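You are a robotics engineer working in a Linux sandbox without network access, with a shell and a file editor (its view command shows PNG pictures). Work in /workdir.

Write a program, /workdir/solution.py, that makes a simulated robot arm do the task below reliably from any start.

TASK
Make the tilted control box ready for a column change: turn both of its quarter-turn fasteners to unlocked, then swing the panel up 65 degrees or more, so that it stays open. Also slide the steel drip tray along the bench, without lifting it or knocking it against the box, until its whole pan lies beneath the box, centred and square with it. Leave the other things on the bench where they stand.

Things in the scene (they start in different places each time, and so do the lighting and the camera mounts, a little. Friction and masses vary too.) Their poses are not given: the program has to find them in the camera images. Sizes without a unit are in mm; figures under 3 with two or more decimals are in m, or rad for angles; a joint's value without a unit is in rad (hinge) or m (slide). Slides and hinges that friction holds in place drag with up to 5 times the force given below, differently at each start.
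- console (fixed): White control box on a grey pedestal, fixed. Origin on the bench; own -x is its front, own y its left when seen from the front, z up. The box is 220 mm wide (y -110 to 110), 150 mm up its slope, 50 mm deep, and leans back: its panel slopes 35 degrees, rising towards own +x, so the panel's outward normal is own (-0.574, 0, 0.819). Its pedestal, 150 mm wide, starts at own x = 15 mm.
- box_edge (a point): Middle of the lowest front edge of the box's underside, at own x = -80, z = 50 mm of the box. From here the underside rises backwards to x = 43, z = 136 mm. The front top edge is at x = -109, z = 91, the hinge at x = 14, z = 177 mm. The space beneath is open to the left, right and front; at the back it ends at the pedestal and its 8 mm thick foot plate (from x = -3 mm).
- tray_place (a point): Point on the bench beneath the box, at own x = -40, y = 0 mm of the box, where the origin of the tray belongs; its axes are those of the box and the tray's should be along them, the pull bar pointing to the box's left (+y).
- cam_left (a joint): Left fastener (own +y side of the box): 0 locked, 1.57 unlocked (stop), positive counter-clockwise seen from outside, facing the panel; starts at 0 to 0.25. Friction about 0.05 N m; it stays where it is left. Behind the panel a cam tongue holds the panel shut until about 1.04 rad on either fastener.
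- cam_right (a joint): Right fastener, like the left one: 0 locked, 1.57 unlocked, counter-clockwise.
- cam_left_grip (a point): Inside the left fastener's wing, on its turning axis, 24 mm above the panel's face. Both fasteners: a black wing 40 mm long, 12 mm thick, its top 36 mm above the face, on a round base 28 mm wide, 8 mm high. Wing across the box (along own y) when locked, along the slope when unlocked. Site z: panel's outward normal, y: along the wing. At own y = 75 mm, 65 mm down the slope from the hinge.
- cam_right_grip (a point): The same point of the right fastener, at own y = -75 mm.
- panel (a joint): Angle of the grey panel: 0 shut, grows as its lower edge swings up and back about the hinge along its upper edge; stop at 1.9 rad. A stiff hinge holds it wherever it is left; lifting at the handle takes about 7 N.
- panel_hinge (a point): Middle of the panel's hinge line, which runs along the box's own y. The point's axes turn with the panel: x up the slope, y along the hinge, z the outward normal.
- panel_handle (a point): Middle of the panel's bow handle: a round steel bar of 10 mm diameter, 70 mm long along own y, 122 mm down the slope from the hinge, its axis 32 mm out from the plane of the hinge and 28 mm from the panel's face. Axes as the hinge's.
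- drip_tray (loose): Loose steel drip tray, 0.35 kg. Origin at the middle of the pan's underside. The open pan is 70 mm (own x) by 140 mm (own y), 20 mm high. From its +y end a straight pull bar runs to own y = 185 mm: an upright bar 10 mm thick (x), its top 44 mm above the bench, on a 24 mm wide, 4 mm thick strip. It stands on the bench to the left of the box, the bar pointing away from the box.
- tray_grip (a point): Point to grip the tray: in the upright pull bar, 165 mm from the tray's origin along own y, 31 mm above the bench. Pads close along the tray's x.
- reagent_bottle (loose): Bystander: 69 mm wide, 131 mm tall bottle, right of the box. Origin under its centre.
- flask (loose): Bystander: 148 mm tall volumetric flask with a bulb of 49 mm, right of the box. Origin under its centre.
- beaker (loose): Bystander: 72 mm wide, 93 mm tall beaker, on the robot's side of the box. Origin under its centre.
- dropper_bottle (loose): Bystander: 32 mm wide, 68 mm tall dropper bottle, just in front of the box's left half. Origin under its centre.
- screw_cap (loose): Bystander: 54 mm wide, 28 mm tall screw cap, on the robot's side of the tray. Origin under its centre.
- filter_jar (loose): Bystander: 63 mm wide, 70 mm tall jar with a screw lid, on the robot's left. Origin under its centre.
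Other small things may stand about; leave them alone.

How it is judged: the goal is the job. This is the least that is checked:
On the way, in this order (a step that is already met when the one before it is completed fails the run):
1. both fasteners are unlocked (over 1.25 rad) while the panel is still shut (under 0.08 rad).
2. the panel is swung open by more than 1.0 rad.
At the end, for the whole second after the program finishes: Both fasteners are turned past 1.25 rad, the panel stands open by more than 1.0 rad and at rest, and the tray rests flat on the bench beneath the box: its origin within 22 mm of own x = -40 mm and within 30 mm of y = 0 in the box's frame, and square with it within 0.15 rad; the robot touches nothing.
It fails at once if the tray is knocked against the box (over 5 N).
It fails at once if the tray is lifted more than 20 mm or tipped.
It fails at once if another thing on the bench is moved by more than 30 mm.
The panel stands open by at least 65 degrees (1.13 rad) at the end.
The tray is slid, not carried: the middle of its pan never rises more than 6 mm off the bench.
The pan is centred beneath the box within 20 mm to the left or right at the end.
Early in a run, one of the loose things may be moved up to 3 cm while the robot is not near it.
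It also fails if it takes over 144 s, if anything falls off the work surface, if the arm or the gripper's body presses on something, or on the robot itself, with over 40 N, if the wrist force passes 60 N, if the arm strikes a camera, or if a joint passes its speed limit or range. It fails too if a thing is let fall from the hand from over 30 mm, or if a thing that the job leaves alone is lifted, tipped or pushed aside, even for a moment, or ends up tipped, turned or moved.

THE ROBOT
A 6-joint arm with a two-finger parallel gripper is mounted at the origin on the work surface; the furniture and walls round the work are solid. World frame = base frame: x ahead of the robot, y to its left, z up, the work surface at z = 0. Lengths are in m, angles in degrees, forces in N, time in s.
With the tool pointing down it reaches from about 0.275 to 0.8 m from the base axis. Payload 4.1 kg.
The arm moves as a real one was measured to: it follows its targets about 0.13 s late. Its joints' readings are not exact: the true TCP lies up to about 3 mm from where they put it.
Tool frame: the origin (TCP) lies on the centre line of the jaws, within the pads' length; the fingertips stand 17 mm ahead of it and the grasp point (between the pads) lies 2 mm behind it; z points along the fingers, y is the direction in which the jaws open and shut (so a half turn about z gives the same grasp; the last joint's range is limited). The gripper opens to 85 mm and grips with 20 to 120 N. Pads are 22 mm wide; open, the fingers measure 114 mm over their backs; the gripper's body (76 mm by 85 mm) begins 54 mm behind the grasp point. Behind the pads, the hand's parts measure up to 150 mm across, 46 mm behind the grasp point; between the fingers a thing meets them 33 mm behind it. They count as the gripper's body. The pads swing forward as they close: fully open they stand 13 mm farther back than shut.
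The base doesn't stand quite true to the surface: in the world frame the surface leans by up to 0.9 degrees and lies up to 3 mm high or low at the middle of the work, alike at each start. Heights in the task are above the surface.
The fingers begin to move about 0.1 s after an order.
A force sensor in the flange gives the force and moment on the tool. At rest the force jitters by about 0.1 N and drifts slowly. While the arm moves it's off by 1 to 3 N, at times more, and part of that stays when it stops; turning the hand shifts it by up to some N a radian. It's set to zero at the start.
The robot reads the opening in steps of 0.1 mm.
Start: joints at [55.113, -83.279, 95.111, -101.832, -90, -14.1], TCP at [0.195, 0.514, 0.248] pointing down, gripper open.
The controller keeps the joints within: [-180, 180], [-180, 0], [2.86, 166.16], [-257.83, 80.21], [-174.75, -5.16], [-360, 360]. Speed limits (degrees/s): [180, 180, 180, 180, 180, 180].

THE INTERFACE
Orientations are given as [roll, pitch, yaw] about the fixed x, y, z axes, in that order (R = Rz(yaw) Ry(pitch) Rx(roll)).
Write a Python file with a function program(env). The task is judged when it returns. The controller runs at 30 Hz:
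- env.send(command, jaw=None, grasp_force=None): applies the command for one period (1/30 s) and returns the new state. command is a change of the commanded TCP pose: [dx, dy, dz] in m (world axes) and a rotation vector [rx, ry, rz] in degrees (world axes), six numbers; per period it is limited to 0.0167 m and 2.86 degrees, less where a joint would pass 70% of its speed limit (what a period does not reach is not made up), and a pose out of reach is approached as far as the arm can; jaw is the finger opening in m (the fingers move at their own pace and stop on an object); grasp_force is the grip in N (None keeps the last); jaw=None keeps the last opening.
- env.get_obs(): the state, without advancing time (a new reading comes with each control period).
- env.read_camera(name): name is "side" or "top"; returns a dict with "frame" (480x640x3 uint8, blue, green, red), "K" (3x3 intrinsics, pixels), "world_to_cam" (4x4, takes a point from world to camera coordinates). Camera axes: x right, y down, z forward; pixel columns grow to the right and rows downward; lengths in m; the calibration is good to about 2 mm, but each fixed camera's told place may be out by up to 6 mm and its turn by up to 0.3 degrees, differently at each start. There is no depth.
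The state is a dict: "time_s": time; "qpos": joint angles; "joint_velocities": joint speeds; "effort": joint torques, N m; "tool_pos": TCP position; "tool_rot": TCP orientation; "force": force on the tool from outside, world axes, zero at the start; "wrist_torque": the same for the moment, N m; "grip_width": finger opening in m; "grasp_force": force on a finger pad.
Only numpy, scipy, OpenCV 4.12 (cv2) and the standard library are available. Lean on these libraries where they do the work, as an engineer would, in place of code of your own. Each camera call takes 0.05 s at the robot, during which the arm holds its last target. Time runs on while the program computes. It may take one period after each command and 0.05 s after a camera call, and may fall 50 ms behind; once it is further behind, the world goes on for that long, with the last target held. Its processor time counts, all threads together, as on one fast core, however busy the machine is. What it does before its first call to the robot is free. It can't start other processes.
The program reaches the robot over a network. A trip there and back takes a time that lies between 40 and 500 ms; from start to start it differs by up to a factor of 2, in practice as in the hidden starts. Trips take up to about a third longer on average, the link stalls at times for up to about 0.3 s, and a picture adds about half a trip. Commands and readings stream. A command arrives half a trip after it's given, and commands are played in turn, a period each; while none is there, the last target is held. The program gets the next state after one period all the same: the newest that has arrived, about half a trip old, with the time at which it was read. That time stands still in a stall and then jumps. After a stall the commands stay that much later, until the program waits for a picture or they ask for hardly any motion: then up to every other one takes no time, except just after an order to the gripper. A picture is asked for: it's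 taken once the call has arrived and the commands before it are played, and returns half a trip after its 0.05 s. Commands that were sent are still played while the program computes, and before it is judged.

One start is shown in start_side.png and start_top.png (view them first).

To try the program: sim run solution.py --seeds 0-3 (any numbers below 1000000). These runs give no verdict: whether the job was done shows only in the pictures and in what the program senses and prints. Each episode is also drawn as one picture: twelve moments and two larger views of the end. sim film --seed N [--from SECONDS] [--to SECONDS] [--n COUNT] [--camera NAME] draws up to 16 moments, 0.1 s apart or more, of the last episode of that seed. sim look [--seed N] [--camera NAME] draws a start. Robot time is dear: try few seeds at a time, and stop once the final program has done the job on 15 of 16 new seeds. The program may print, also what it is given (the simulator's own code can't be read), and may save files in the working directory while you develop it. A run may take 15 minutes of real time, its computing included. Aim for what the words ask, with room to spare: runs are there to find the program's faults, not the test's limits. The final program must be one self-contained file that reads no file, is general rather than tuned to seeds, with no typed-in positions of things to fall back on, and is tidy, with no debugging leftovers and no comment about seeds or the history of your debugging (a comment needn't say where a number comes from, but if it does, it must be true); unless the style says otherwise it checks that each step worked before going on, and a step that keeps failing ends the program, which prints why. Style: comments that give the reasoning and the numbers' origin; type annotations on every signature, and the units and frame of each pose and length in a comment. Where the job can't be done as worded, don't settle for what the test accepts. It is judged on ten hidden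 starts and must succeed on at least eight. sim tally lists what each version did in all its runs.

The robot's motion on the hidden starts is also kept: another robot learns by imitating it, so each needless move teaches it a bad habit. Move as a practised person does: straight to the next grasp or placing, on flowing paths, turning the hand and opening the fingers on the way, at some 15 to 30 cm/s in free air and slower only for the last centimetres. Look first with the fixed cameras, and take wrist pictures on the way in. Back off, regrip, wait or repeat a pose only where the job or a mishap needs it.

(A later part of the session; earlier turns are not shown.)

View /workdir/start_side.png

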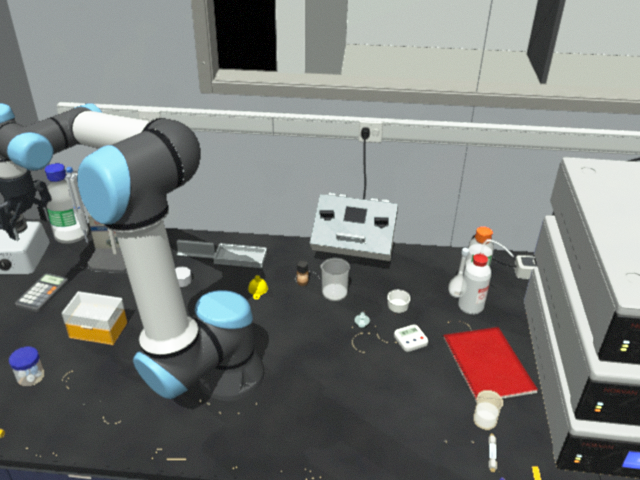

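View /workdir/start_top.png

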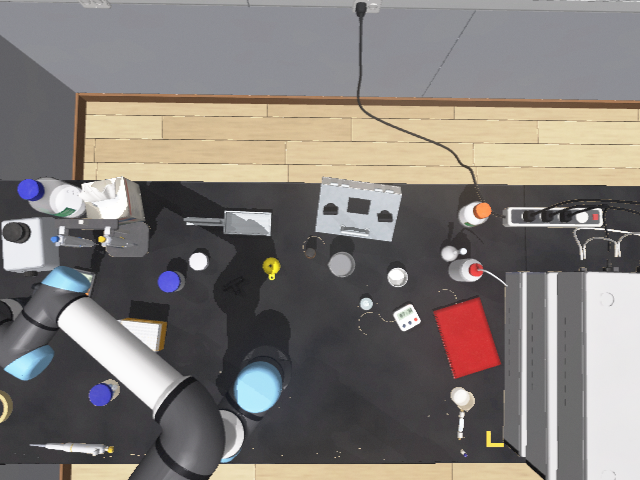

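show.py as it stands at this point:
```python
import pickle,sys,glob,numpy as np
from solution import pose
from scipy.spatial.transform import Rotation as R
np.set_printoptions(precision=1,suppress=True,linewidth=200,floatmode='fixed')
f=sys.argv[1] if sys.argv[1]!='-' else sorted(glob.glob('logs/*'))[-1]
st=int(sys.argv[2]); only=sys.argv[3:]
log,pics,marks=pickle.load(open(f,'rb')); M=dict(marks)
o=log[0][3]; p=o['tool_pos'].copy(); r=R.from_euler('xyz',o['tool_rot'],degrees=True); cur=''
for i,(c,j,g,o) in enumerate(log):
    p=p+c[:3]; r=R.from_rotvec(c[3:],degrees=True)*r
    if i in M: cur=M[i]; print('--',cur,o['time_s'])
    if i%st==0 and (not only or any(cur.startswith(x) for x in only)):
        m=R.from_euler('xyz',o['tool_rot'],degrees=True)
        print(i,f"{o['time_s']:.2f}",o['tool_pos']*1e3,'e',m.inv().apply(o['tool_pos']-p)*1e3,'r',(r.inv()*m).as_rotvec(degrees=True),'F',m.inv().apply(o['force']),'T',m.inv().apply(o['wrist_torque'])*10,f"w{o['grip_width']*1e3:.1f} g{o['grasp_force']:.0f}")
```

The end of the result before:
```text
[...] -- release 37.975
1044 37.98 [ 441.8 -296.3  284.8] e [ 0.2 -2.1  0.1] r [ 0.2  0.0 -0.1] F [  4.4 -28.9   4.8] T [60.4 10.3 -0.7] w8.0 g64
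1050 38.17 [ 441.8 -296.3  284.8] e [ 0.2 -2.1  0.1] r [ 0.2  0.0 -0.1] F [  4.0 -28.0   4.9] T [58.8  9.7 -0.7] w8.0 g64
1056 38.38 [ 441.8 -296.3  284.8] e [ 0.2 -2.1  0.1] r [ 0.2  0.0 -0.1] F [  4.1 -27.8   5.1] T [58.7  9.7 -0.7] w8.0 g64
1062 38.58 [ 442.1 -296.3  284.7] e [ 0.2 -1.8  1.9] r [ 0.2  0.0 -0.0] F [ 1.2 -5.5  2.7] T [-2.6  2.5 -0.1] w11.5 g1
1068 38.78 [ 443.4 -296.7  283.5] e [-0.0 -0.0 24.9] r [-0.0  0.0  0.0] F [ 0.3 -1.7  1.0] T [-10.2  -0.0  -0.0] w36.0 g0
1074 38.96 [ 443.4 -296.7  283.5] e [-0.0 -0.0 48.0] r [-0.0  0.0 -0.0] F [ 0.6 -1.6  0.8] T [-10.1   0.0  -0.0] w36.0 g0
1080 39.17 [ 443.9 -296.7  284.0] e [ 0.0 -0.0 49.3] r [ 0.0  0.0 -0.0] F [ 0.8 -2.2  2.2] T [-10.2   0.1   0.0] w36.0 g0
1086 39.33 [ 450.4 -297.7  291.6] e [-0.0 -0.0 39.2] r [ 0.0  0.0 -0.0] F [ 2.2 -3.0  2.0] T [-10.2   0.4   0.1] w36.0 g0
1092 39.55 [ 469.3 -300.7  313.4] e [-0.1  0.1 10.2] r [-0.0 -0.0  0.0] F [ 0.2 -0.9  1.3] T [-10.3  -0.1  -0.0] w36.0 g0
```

```bash
cd /workdir; cat > touch_body.py <<'E'
def program(env):
    arm=Arm(env)
    top=aimed_view(env.read_camera("top")); side=aimed_view(env.read_camera("side"))
    box,tray=locate_box(top,side),locate_tray(top)
    print("box", box[:2, 3], heading(box), "tray", tray[:2, 3], heading(tray))
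    pts=[(.49,.305),(.35,.09),(.48,(box[1,3]+.11+tray[1,3]-.07)/2),(.03,-.34)]
    for k,(x,y) in enumerate(pts):
        T=pose(x,y,.027)@HAND
        up=arm.target.copy(); up[2,3]=.2
        if k==0: up=pose(.2,.25,.25)@HAND
        way=[up]+([pose(.3,-.25,.2)@HAND] if k==3 else [])+([pose(.45,.2,.2)@HAND] if k==0 else [])+[pose(z=.17 if k else .1)@T,T]
        arm.travel(way,.05,jaw=0.0); arm.hold(1.)
        f0=arm.state['force'][2]; L=[]
        while arm.state['force'][2]-f0<4 and arm.target[2,3]>.003:
            arm.step(pose(z=-.0001)@arm.target); L.append((arm.state['tool_pos'][2],arm.state['force'][2]-f0))
        z=[a for a,f in L if f>1.5][0]
        print('touch',np.round(arm.state['tool_pos'][:2],4),round((z-.017)*1e3,2))
        t=env.read_camera('top')
    arm.travel([pose(z=.1)@arm.target],.02)
E
cat solution.py touch_body.py wrap.py > dev.py; sim run dev.py --seeds 1-3
```

```text
seed 1: stopped at 17.83 s: the force at the wrist passed 60 N (17.83 s)
  peaks (forces smoothed over 0.04 s; joint_speed as a share of its limit): {'wrist_N': 60.02, 'joint_speed': 0.36}
  printed:
    box [ 0.49481157 -0.22813048] 0.06989304653828532 tray [0.45045698 0.03064752] -0.02590284663661192
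    touch [0.4901 0.305 ] 0.55
    touch [0.35 0.09] -0.33
seed 2: stopped at 17.44 s: the force at the wrist passed 60 N (17.44 s)
  peaks (forces smoothed over 0.04 s; joint_speed as a share of its limit): {'wrist_N': 60.92, 'joint_speed': 0.35}
  printed:
    box [ 0.49093959 -0.30153969] -0.12783686905420252 tray [0.46238336 0.0520774 ] -0.1730693857527419
    touch [0.4901 0.305 ] 0.49
    touch [0.35 0.09] -0.36
seed 3: ran (12.42 s, 0.05 s of it while the program computed)
  peaks (forces smoothed over 0.04 s; joint_speed as a share of its limit): {'wrist_N': 47.15, 'joint_speed': 0.33}
  printed:
    box [ 0.48734684 -0.30742334] -0.014212674290256905 tray [0.44394688 0.03187136] -0.1319894056124578
    touch [0.4901 0.305 ] 0.54
    Traceback (most recent call last):
      File "/workdir/dev.py", line 416, in program
        try: _prog(e)
             ~~~~~^^^
      File "/workdir/dev.py", line 395, in program
        arm.travel(way,.05,jaw=0.0); arm.hold(1.)
        ~~~~~~~~~~^^^^^^^^^^^^^^^^^
      File "/workdir/dev.py", line 311, in travel
        self.step(target, jaw)
        ~~~~~~~~~^^^^^^^^^^^^^
      File "/workdir/dev.py", line 304, in step
        raise StepFailed(f"the hand met {force:.0f} N")
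    program.StepFailed: the hand met 47 N
    
    logs/222088677.pkl
seed 1 drawn, picture: /workdir/pics/film_16_1.png
seed 2 drawn, picture: /workdir/pics/film_16_2.png
seed 3 drawn, picture: /workdir/pics/film_16_3.png
3 run
```

```bash
cd /workdir; python3 show.py - 4 | tail -32; sim film --seed 1 --from 14.5 --to 17.8 --n 8
```

View /workdir/pics/film_16_1.png

```text
120 5.48 [490.0 305.0  27.1] e [-0.0 -0.0 -0.1] r [ 0.0 -0.0  0.0] F [-0.7 -0.2  0.1] T [-0.0 -0.1  0.1] w0.0 g0
124 5.62 [490.0 305.0  27.0] e [-0.0 -0.0 -0.0] r [ 0.0 -0.0  0.0] F [-0.4  0.0  0.6] T [ 0.1 -0.1  0.0] w0.0 g0
128 5.73 [490.0 305.0  27.0] e [-0.0  0.0 -0.1] r [-0.0 -0.0  0.0] F [-0.5 -0.1 -0.1] T [-0.1 -0.1  0.0] w0.0 g0
132 5.88 [490.0 305.0  27.0] e [-0.0  0.0 -0.5] r [0.0 0.0 0.0] F [0.0 0.2 0.4] T [ 0.0 -0.1 -0.0] w0.0 g0
136 5.98 [490.0 305.0  27.0] e [ 0.0  0.0 -0.9] r [-0.0  0.0  0.0] F [-0.1 -0.0  0.0] T [-0.0 -0.1 -0.0] w0.0 g0
140 6.12 [490.0 305.0  27.0] e [-0.0  0.0 -1.3] r [0.0 0.0 0.0] F [-0.3  0.1  0.4] T [ 0.0 -0.1  0.0] w0.0 g0
144 6.26 [490.0 305.0  27.0] e [-0.0  0.0 -1.7] r [0.0 0.0 0.0] F [-0.3  0.4  0.3] T [ 0.0 -0.1  0.0] w0.0 g0
148 6.38 [490.0 305.0  26.9] e [ 0.0  0.0 -2.0] r [-0.0  0.0  0.0] F [-0.2  0.2  0.3] T [-0.0 -0.1 -0.0] w0.0 g0
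152 6.54 [490.0 305.0  26.4] e [-0.0  0.0 -1.9] r [0.0 0.0 0.0] F [ 0.1 -0.3 -0.1] T [ 0.1 -0.1 -0.0] w0.0 g0
156 6.60 [490.0 305.0  26.3] e [-0.0  0.0 -2.2] r [-0.0  0.0  0.0] F [ 0.3 -0.2 -0.7] T [-0.0  0.1 -0.1] w0.0 g0
160 6.80 [490.0 305.0  25.7] e [-0.0  0.0 -2.0] r [0.0 0.0 0.0] F [-0.3 -0.5 -0.3] T [ 0.1  0.0 -0.0] w0.0 g0
164 6.94 [490.0 305.0  25.3] e [ 0.0  0.0 -2.0] r [-0.0  0.0  0.0] F [ 0.1 -1.0  0.1] T [ 0.1 -0.0 -0.1] w0.0 g0
168 7.08 [490.0 305.0  24.8] e [-0.0  0.0 -1.9] r [ 0.0 -0.0  0.0] F [-0.4 -0.6 -0.1] T [ 0.1 -0.0 -0.1] w0.0 g0
172 7.21 [490.0 305.0  24.5] e [-0.0  0.0 -2.0] r [-0.0 -0.0  0.0] F [ 0.0 -0.4 -0.0] T [-0.0  0.0  0.0] w0.0 g0
176 7.28 [490.0 305.0  24.2] e [-0.0  0.0 -2.1] r [-0.0 -0.0  0.0] F [-0.8 -0.3 -0.1] T [ 0.1 -0.2  0.0] w0.0 g0
180 7.46 [490.0 305.0  23.8] e [-0.0  0.0 -2.1] r [ 0.0 -0.0  0.0] F [-0.4 -1.1  0.6] T [ 0.1 -0.2 -0.1] w0.0 g0
184 7.60 [490.0 305.0  23.4] e [-0.0  0.0 -2.1] r [-0.0  0.0  0.0] F [-0.7 -0.6  0.1] T [ 0.1 -0.1 -0.1] w0.0 g0
188 7.73 [490.0 305.0  23.0] e [ 0.0  0.0 -2.1] r [-0.0  0.0  0.0] F [-0.6 -0.1  0.0] T [ 0.1 -0.1  0.0] w0.0 g0
192 7.87 [490.0 305.0  22.6] e [-0.0  0.0 -2.1] r [ 0.0 -0.0  0.0] F [-0.5 -0.2  0.3] T [-0.1 -0.1  0.0] w0.0 g0
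196 8.02 [490.0 305.0  22.1] e [-0.0 -0.0 -2.0] r [ 0.0 -0.0  0.0] F [-0.2 -0.5  0.0] T [ 0.0  0.0 -0.1] w0.0 g0
200 8.15 [490.0 305.0  21.7] e [ 0.0  0.0 -2.0] r [-0.0  0.0  0.0] F [-0.4 -0.4  0.5] T [ 0.1 -0.1 -0.0] w0.0 g0
204 8.26 [490.0 305.0  21.4] e [ 0.0  0.0 -2.1] r [-0.0  0.0  0.0] F [-0.1 -1.1  0.2] T [ 0.0 -0.2  0.0] w0.0 g0
208 8.39 [490.0 305.0  21.0] e [-0.0 -0.0 -2.1] r [0.0 0.0 0.0] F [-0.9 -0.5  0.2] T [ 0.1 -0.2 -0.0] w0.0 g0
212 8.54 [490.0 305.0  20.6] e [-0.0  0.0 -2.1] r [-0.0 -0.0  0.0] F [-0.6 -0.7  0.6] T [ 0.1 -0.2  0.0] w0.0 g0
216 8.63 [490.0 305.0  20.3] e [-0.0  0.0 -2.2] r [-0.0 -0.0  0.0] F [ 0.3 -0.5  1.4] T [ 0.1 -0.0 -0.0] w0.0 g0
220 8.77 [490.0 305.0  19.9] e [ 0.0  0.0 -2.2] r [-0.0  0.0  0.0] F [ 0.3 -0.6  0.7] T [ 0.1  0.0 -0.1] w0.0 g0
224 8.92 [490.0 305.0  19.4] e [-0.0  0.0 -2.1] r [0.0 0.0 0.0] F [ 0.3 -0.7  0.6] T [ 0.1 -0.1 -0.0] w0.0 g0
228 9.05 [490.0 305.0  19.0] e [ 0.0 -0.0 -2.1] r [0.0 0.0 0.0] F [ 0.7 -0.6  1.0] T [ 0.1 -0.1 -0.1] w0.0 g0
232 9.20 [490.0 305.0  18.6] e [-0.0 -0.0 -2.1] r [ 0.0 -0.0  0.0] F [ 0.0 -0.7  0.9] T [ 0.1  0.0 -0.1] w0.0 g0
236 9.32 [490.0 305.0  18.2] e [-0.0 -0.0 -2.1] r [0.0 0.0 0.0] F [-0.1 -1.0  0.6] T [ 0.1  0.0 -0.1] w0.0 g0
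240 9.46 [490.0 305.0  17.8] e [-0.0 -0.0 -2.1] r [0.0 0.0 0.0] F [-0.0 -1.2  0.4] T [ 0.2 -0.0 -0.1] w0.0 g0
244 9.60 [490.1 305.0  17.5] e [ 0.0  0.0 -2.2] r [-0.0  0.0  0.0] F [-1.0 -2.9 -4.6] T [ 5.2 -2.6 -0.1] w-0.0 g2
picture: /workdir/pics/part_0_1.png
```

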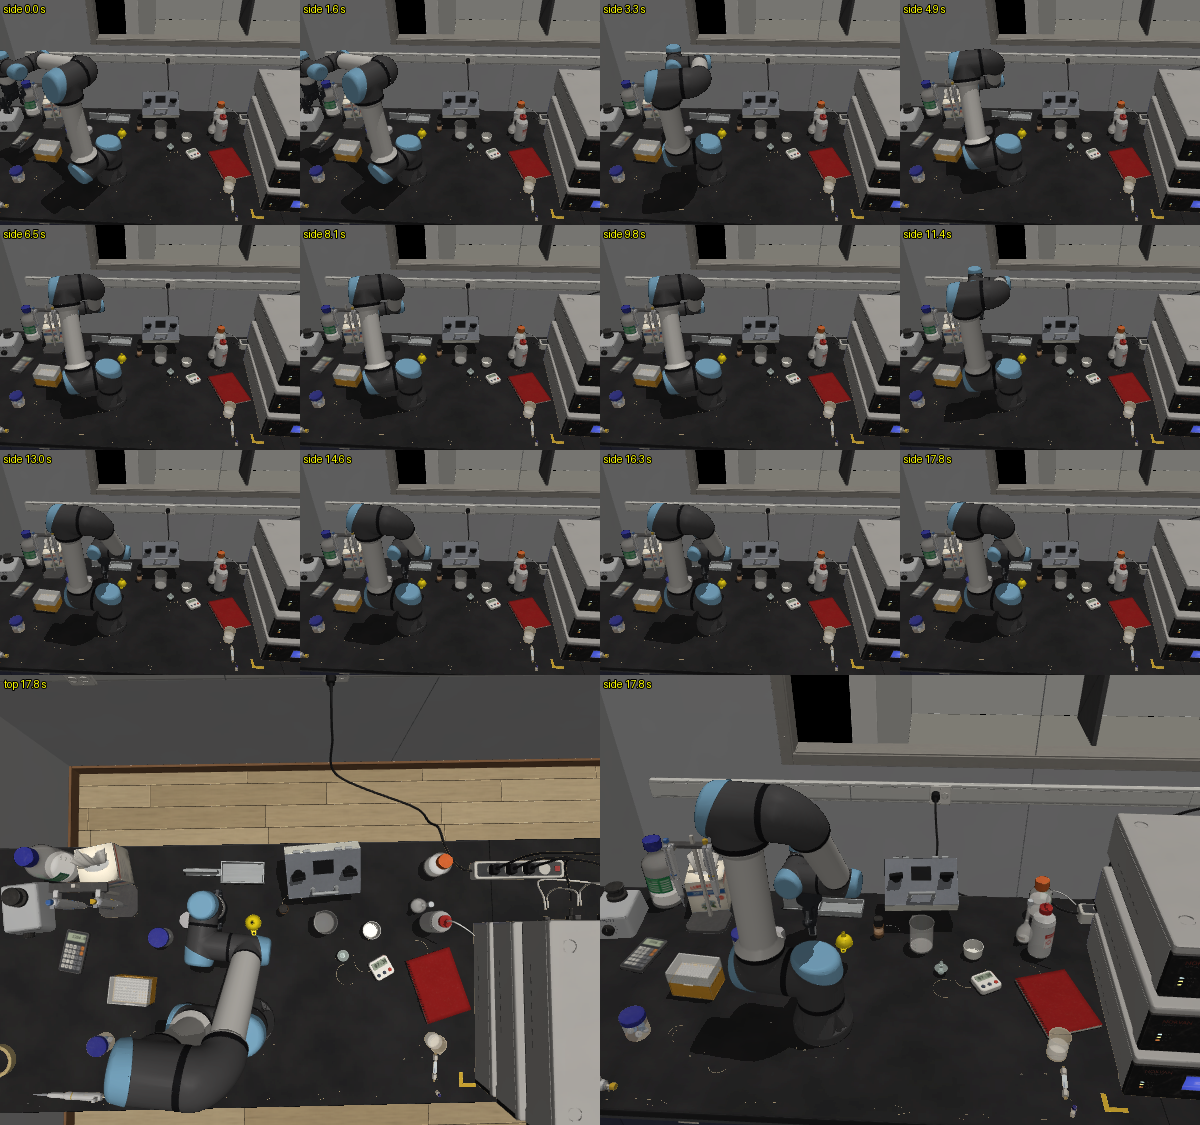

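```bash
cd /workdir; sed -i 's/pts=\[(.49,.305),(.35,.09),/pts=[(.41,-.04),/; s/z=-.0001)/z=-.00004)/; s/pose(x,y,.027)/pose(x,y,.0235)/; s/k==3/k==2/; s/pose(.45,.2,.2)/pose(.35,.1,.2)/; s/f0<4/f0<2.5/; /t=env.read_camera/d' touch_body.py; cat solution.py touch_body.py wrap.py > dev.py; sim run dev.py --seeds 0
```

```text
seed 0: ran (32.95 s)
  peaks (forces smoothed over 0.04 s; joint_speed as a share of its limit): {'wrist_N': 47.38, 'joint_speed': 0.35}
  printed:
    box [ 0.49792686 -0.30485454] -0.14819338203851998 tray [0.46897698 0.06338567] 0.09714162636974666
    touch [ 0.41 -0.04] 1.07
    touch [ 0.48   -0.1007] 2.23
    touch [ 0.03 -0.34] -1.68
    Traceback (most recent call last):
      File "/workdir/dev.py", line 415, in program
        try: _prog(e)
             ~~~~~^^^
      File "/workdir/dev.py", line 401, in program
        arm.travel([pose(z=.1)@arm.target],.02)
        ~~~~~~~~~~^^^^^^^^^^^^^^^^^^^^^^^^^^^^^
      File "/workdir/dev.py", line 311, in travel
        self.step(target, jaw)
        ~~~~~~~~~^^^^^^^^^^^^^
      File "/workdir/dev.py", line 304, in step
        raise StepFailed(f"the hand met {force:.0f} N")
    program.StepFailed: the hand met 47 N
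    
    logs/222200417.pkl
seed 0 drawn, picture: /workdir/pics/film_17_0.png
1 run
```

```bash
cd /workdir; python3 show.py - 2 | tail -22; python3 - <<'E'
import numpy as np
P=np.array([[.49,.305,.53],[.35,.09,-.34],[.41,-.04,1.07],[.48,-.1,2.23],[.03,-.34,-1.68]])
A=np.c_[P[:,:2],np.ones(5)];w=np.linalg.lstsq(A,P[:,2])[0];print(w,A@w-P[:,2])
E
```

```text
848 29.59 [  30.0 -340.0   16.4] e [ 0.0 -0.0 -0.9] r [-0.0  0.0 -0.0] F [ 0.4 -2.9  0.1] T [ 0.9  0.1 -0.0] w0.0 g0
850 29.66 [  30.0 -340.0   16.3] e [ 0.0 -0.0 -0.9] r [ 0.0  0.0 -0.0] F [-0.0 -2.2  0.5] T [ 0.9 -0.0 -0.0] w0.0 g0
852 29.77 [  30.0 -340.0   16.2] e [ 0.0 -0.0 -0.8] r [ 0.0  0.0 -0.0] F [ 0.4 -2.1  0.5] T [ 0.7  0.1 -0.0] w0.0 g0
854 29.88 [  30.0 -340.0   16.1] e [ 0.0  0.0 -0.8] r [-0.0  0.0 -0.0] F [ 1.0 -2.3  0.2] T [ 0.8  0.3 -0.0] w0.0 g0
856 29.93 [  30.0 -340.0   16.0] e [ 0.0 -0.0 -0.8] r [ 0.0 -0.0 -0.0] F [ 0.6 -2.3  0.1] T [ 0.8  0.2 -0.1] w0.0 g0
858 30.01 [  30.0 -340.0   15.9] e [ 0.0 -0.0 -0.8] r [-0.0  0.0 -0.0] F [ 0.5 -2.2  0.0] T [ 0.8  0.2 -0.0] w0.0 g0
860 30.07 [  30.0 -340.0   15.9] e [ 0.0 -0.0 -0.8] r [ 0.0  0.0 -0.0] F [ 0.4 -2.1 -0.1] T [ 0.9  0.1 -0.1] w0.0 g0
862 30.13 [  30.0 -340.0   15.8] e [ 0.0 -0.0 -0.8] r [ 0.0 -0.0 -0.0] F [ 0.4 -2.5  0.1] T [ 0.8  0.1 -0.0] w0.0 g0
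864 30.15 [  30.0 -340.0   15.8] e [ 0.0 -0.0 -0.9] r [ 0.0  0.0 -0.0] F [ 0.2 -2.5 -0.3] T [ 0.7  0.2 -0.0] w0.0 g0
866 30.15 [  30.0 -340.0   15.8] e [ 0.0 -0.0 -0.9] r [ 0.0  0.0 -0.0] F [ 0.2 -2.5 -0.3] T [ 0.7  0.2 -0.0] w0.0 g0
868 30.33 [  30.0 -340.0   15.5] e [-0.0 -0.0 -0.8] r [ 0.0 -0.0 -0.0] F [ 0.4 -2.4 -0.4] T [ 0.8  0.1 -0.1] w0.0 g0
870 30.33 [  30.0 -340.0   15.5] e [-0.0 -0.0 -0.9] r [ 0.0 -0.0 -0.0] F [ 0.4 -2.4 -0.4] T [ 0.8  0.1 -0.1] w0.0 g0
872 30.39 [  30.0 -340.0   15.5] e [ 0.0 -0.0 -0.9] r [ 0.0  0.0 -0.0] F [ 0.3 -2.0  0.2] T [0.6 0.2 0.1] w0.0 g0
874 30.54 [  30.0 -340.0   15.3] e [-0.0 -0.0 -0.8] r [ 0.0 -0.0 -0.0] F [ 1.8 -1.3 -3.5] T [-0.5  3.8 -0.1] w0.0 g2
876 30.61 [  30.0 -340.0   15.3] e [-0.0 -0.0 -0.6] r [ 0.0 -0.0 -0.0] F [ 2.1 -1.4 -4.2] T [-0.8  4.8 -0.1] w0.0 g2
878 30.67 [  30.0 -340.0   15.3] e [-0.0 -0.0  1.1] r [ 0.0 -0.0 -0.0] F [ 3.1 -1.2 -6.6] T [-1.4  7.6 -0.1] w0.0 g3
880 30.73 [  30.0 -340.0   15.3] e [-0.0 -0.0  5.8] r [ 0.0 -0.0 -0.0] F [  5.9  -0.5 -12.7] T [-3.4 15.2 -0.1] w0.0 g6
882 30.78 [  30.0 -340.1   15.2] e [-0.1 -0.0 13.7] r [ 0.0 -0.0 -0.0] F [  9.6   0.2 -19.7] T [-5.3 23.7 -0.1] w0.0 g10
884 30.85 [  30.0 -340.1   15.2] e [-0.1 -0.0 24.6] r [ 0.0 -0.0 -0.0] F [ 12.5   1.2 -26.4] T [-7.3 32.5 -0.1] w0.0 g13
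886 30.93 [  30.0 -340.1   15.1] e [-0.1 -0.0 38.3] r [ 0.0 -0.0 -0.0] F [ 15.0   1.2 -32.5] T [-8.8 40.1 -0.1] w0.0 g16
888 30.99 [  30.0 -340.1   15.1] e [-0.1 -0.0 52.5] r [ 0.0 -0.0 -0.0] F [ 17.1   1.8 -37.0] T [-10.1  46.0  -0.1] w0.0 g18
890 31.05 [  30.0 -340.1   15.1] e [-0.1 -0.0 64.0] r [ 0.0 -0.0 -0.0] F [ 19.2   1.9 -40.2] T [-11.1  50.6  -0.1] w0.0 g20
[11.24237335 -4.69313389 -3.67509869] [-0.12774159  0.17734993  0.05199973 -0.0394461  -0.06216197]
```

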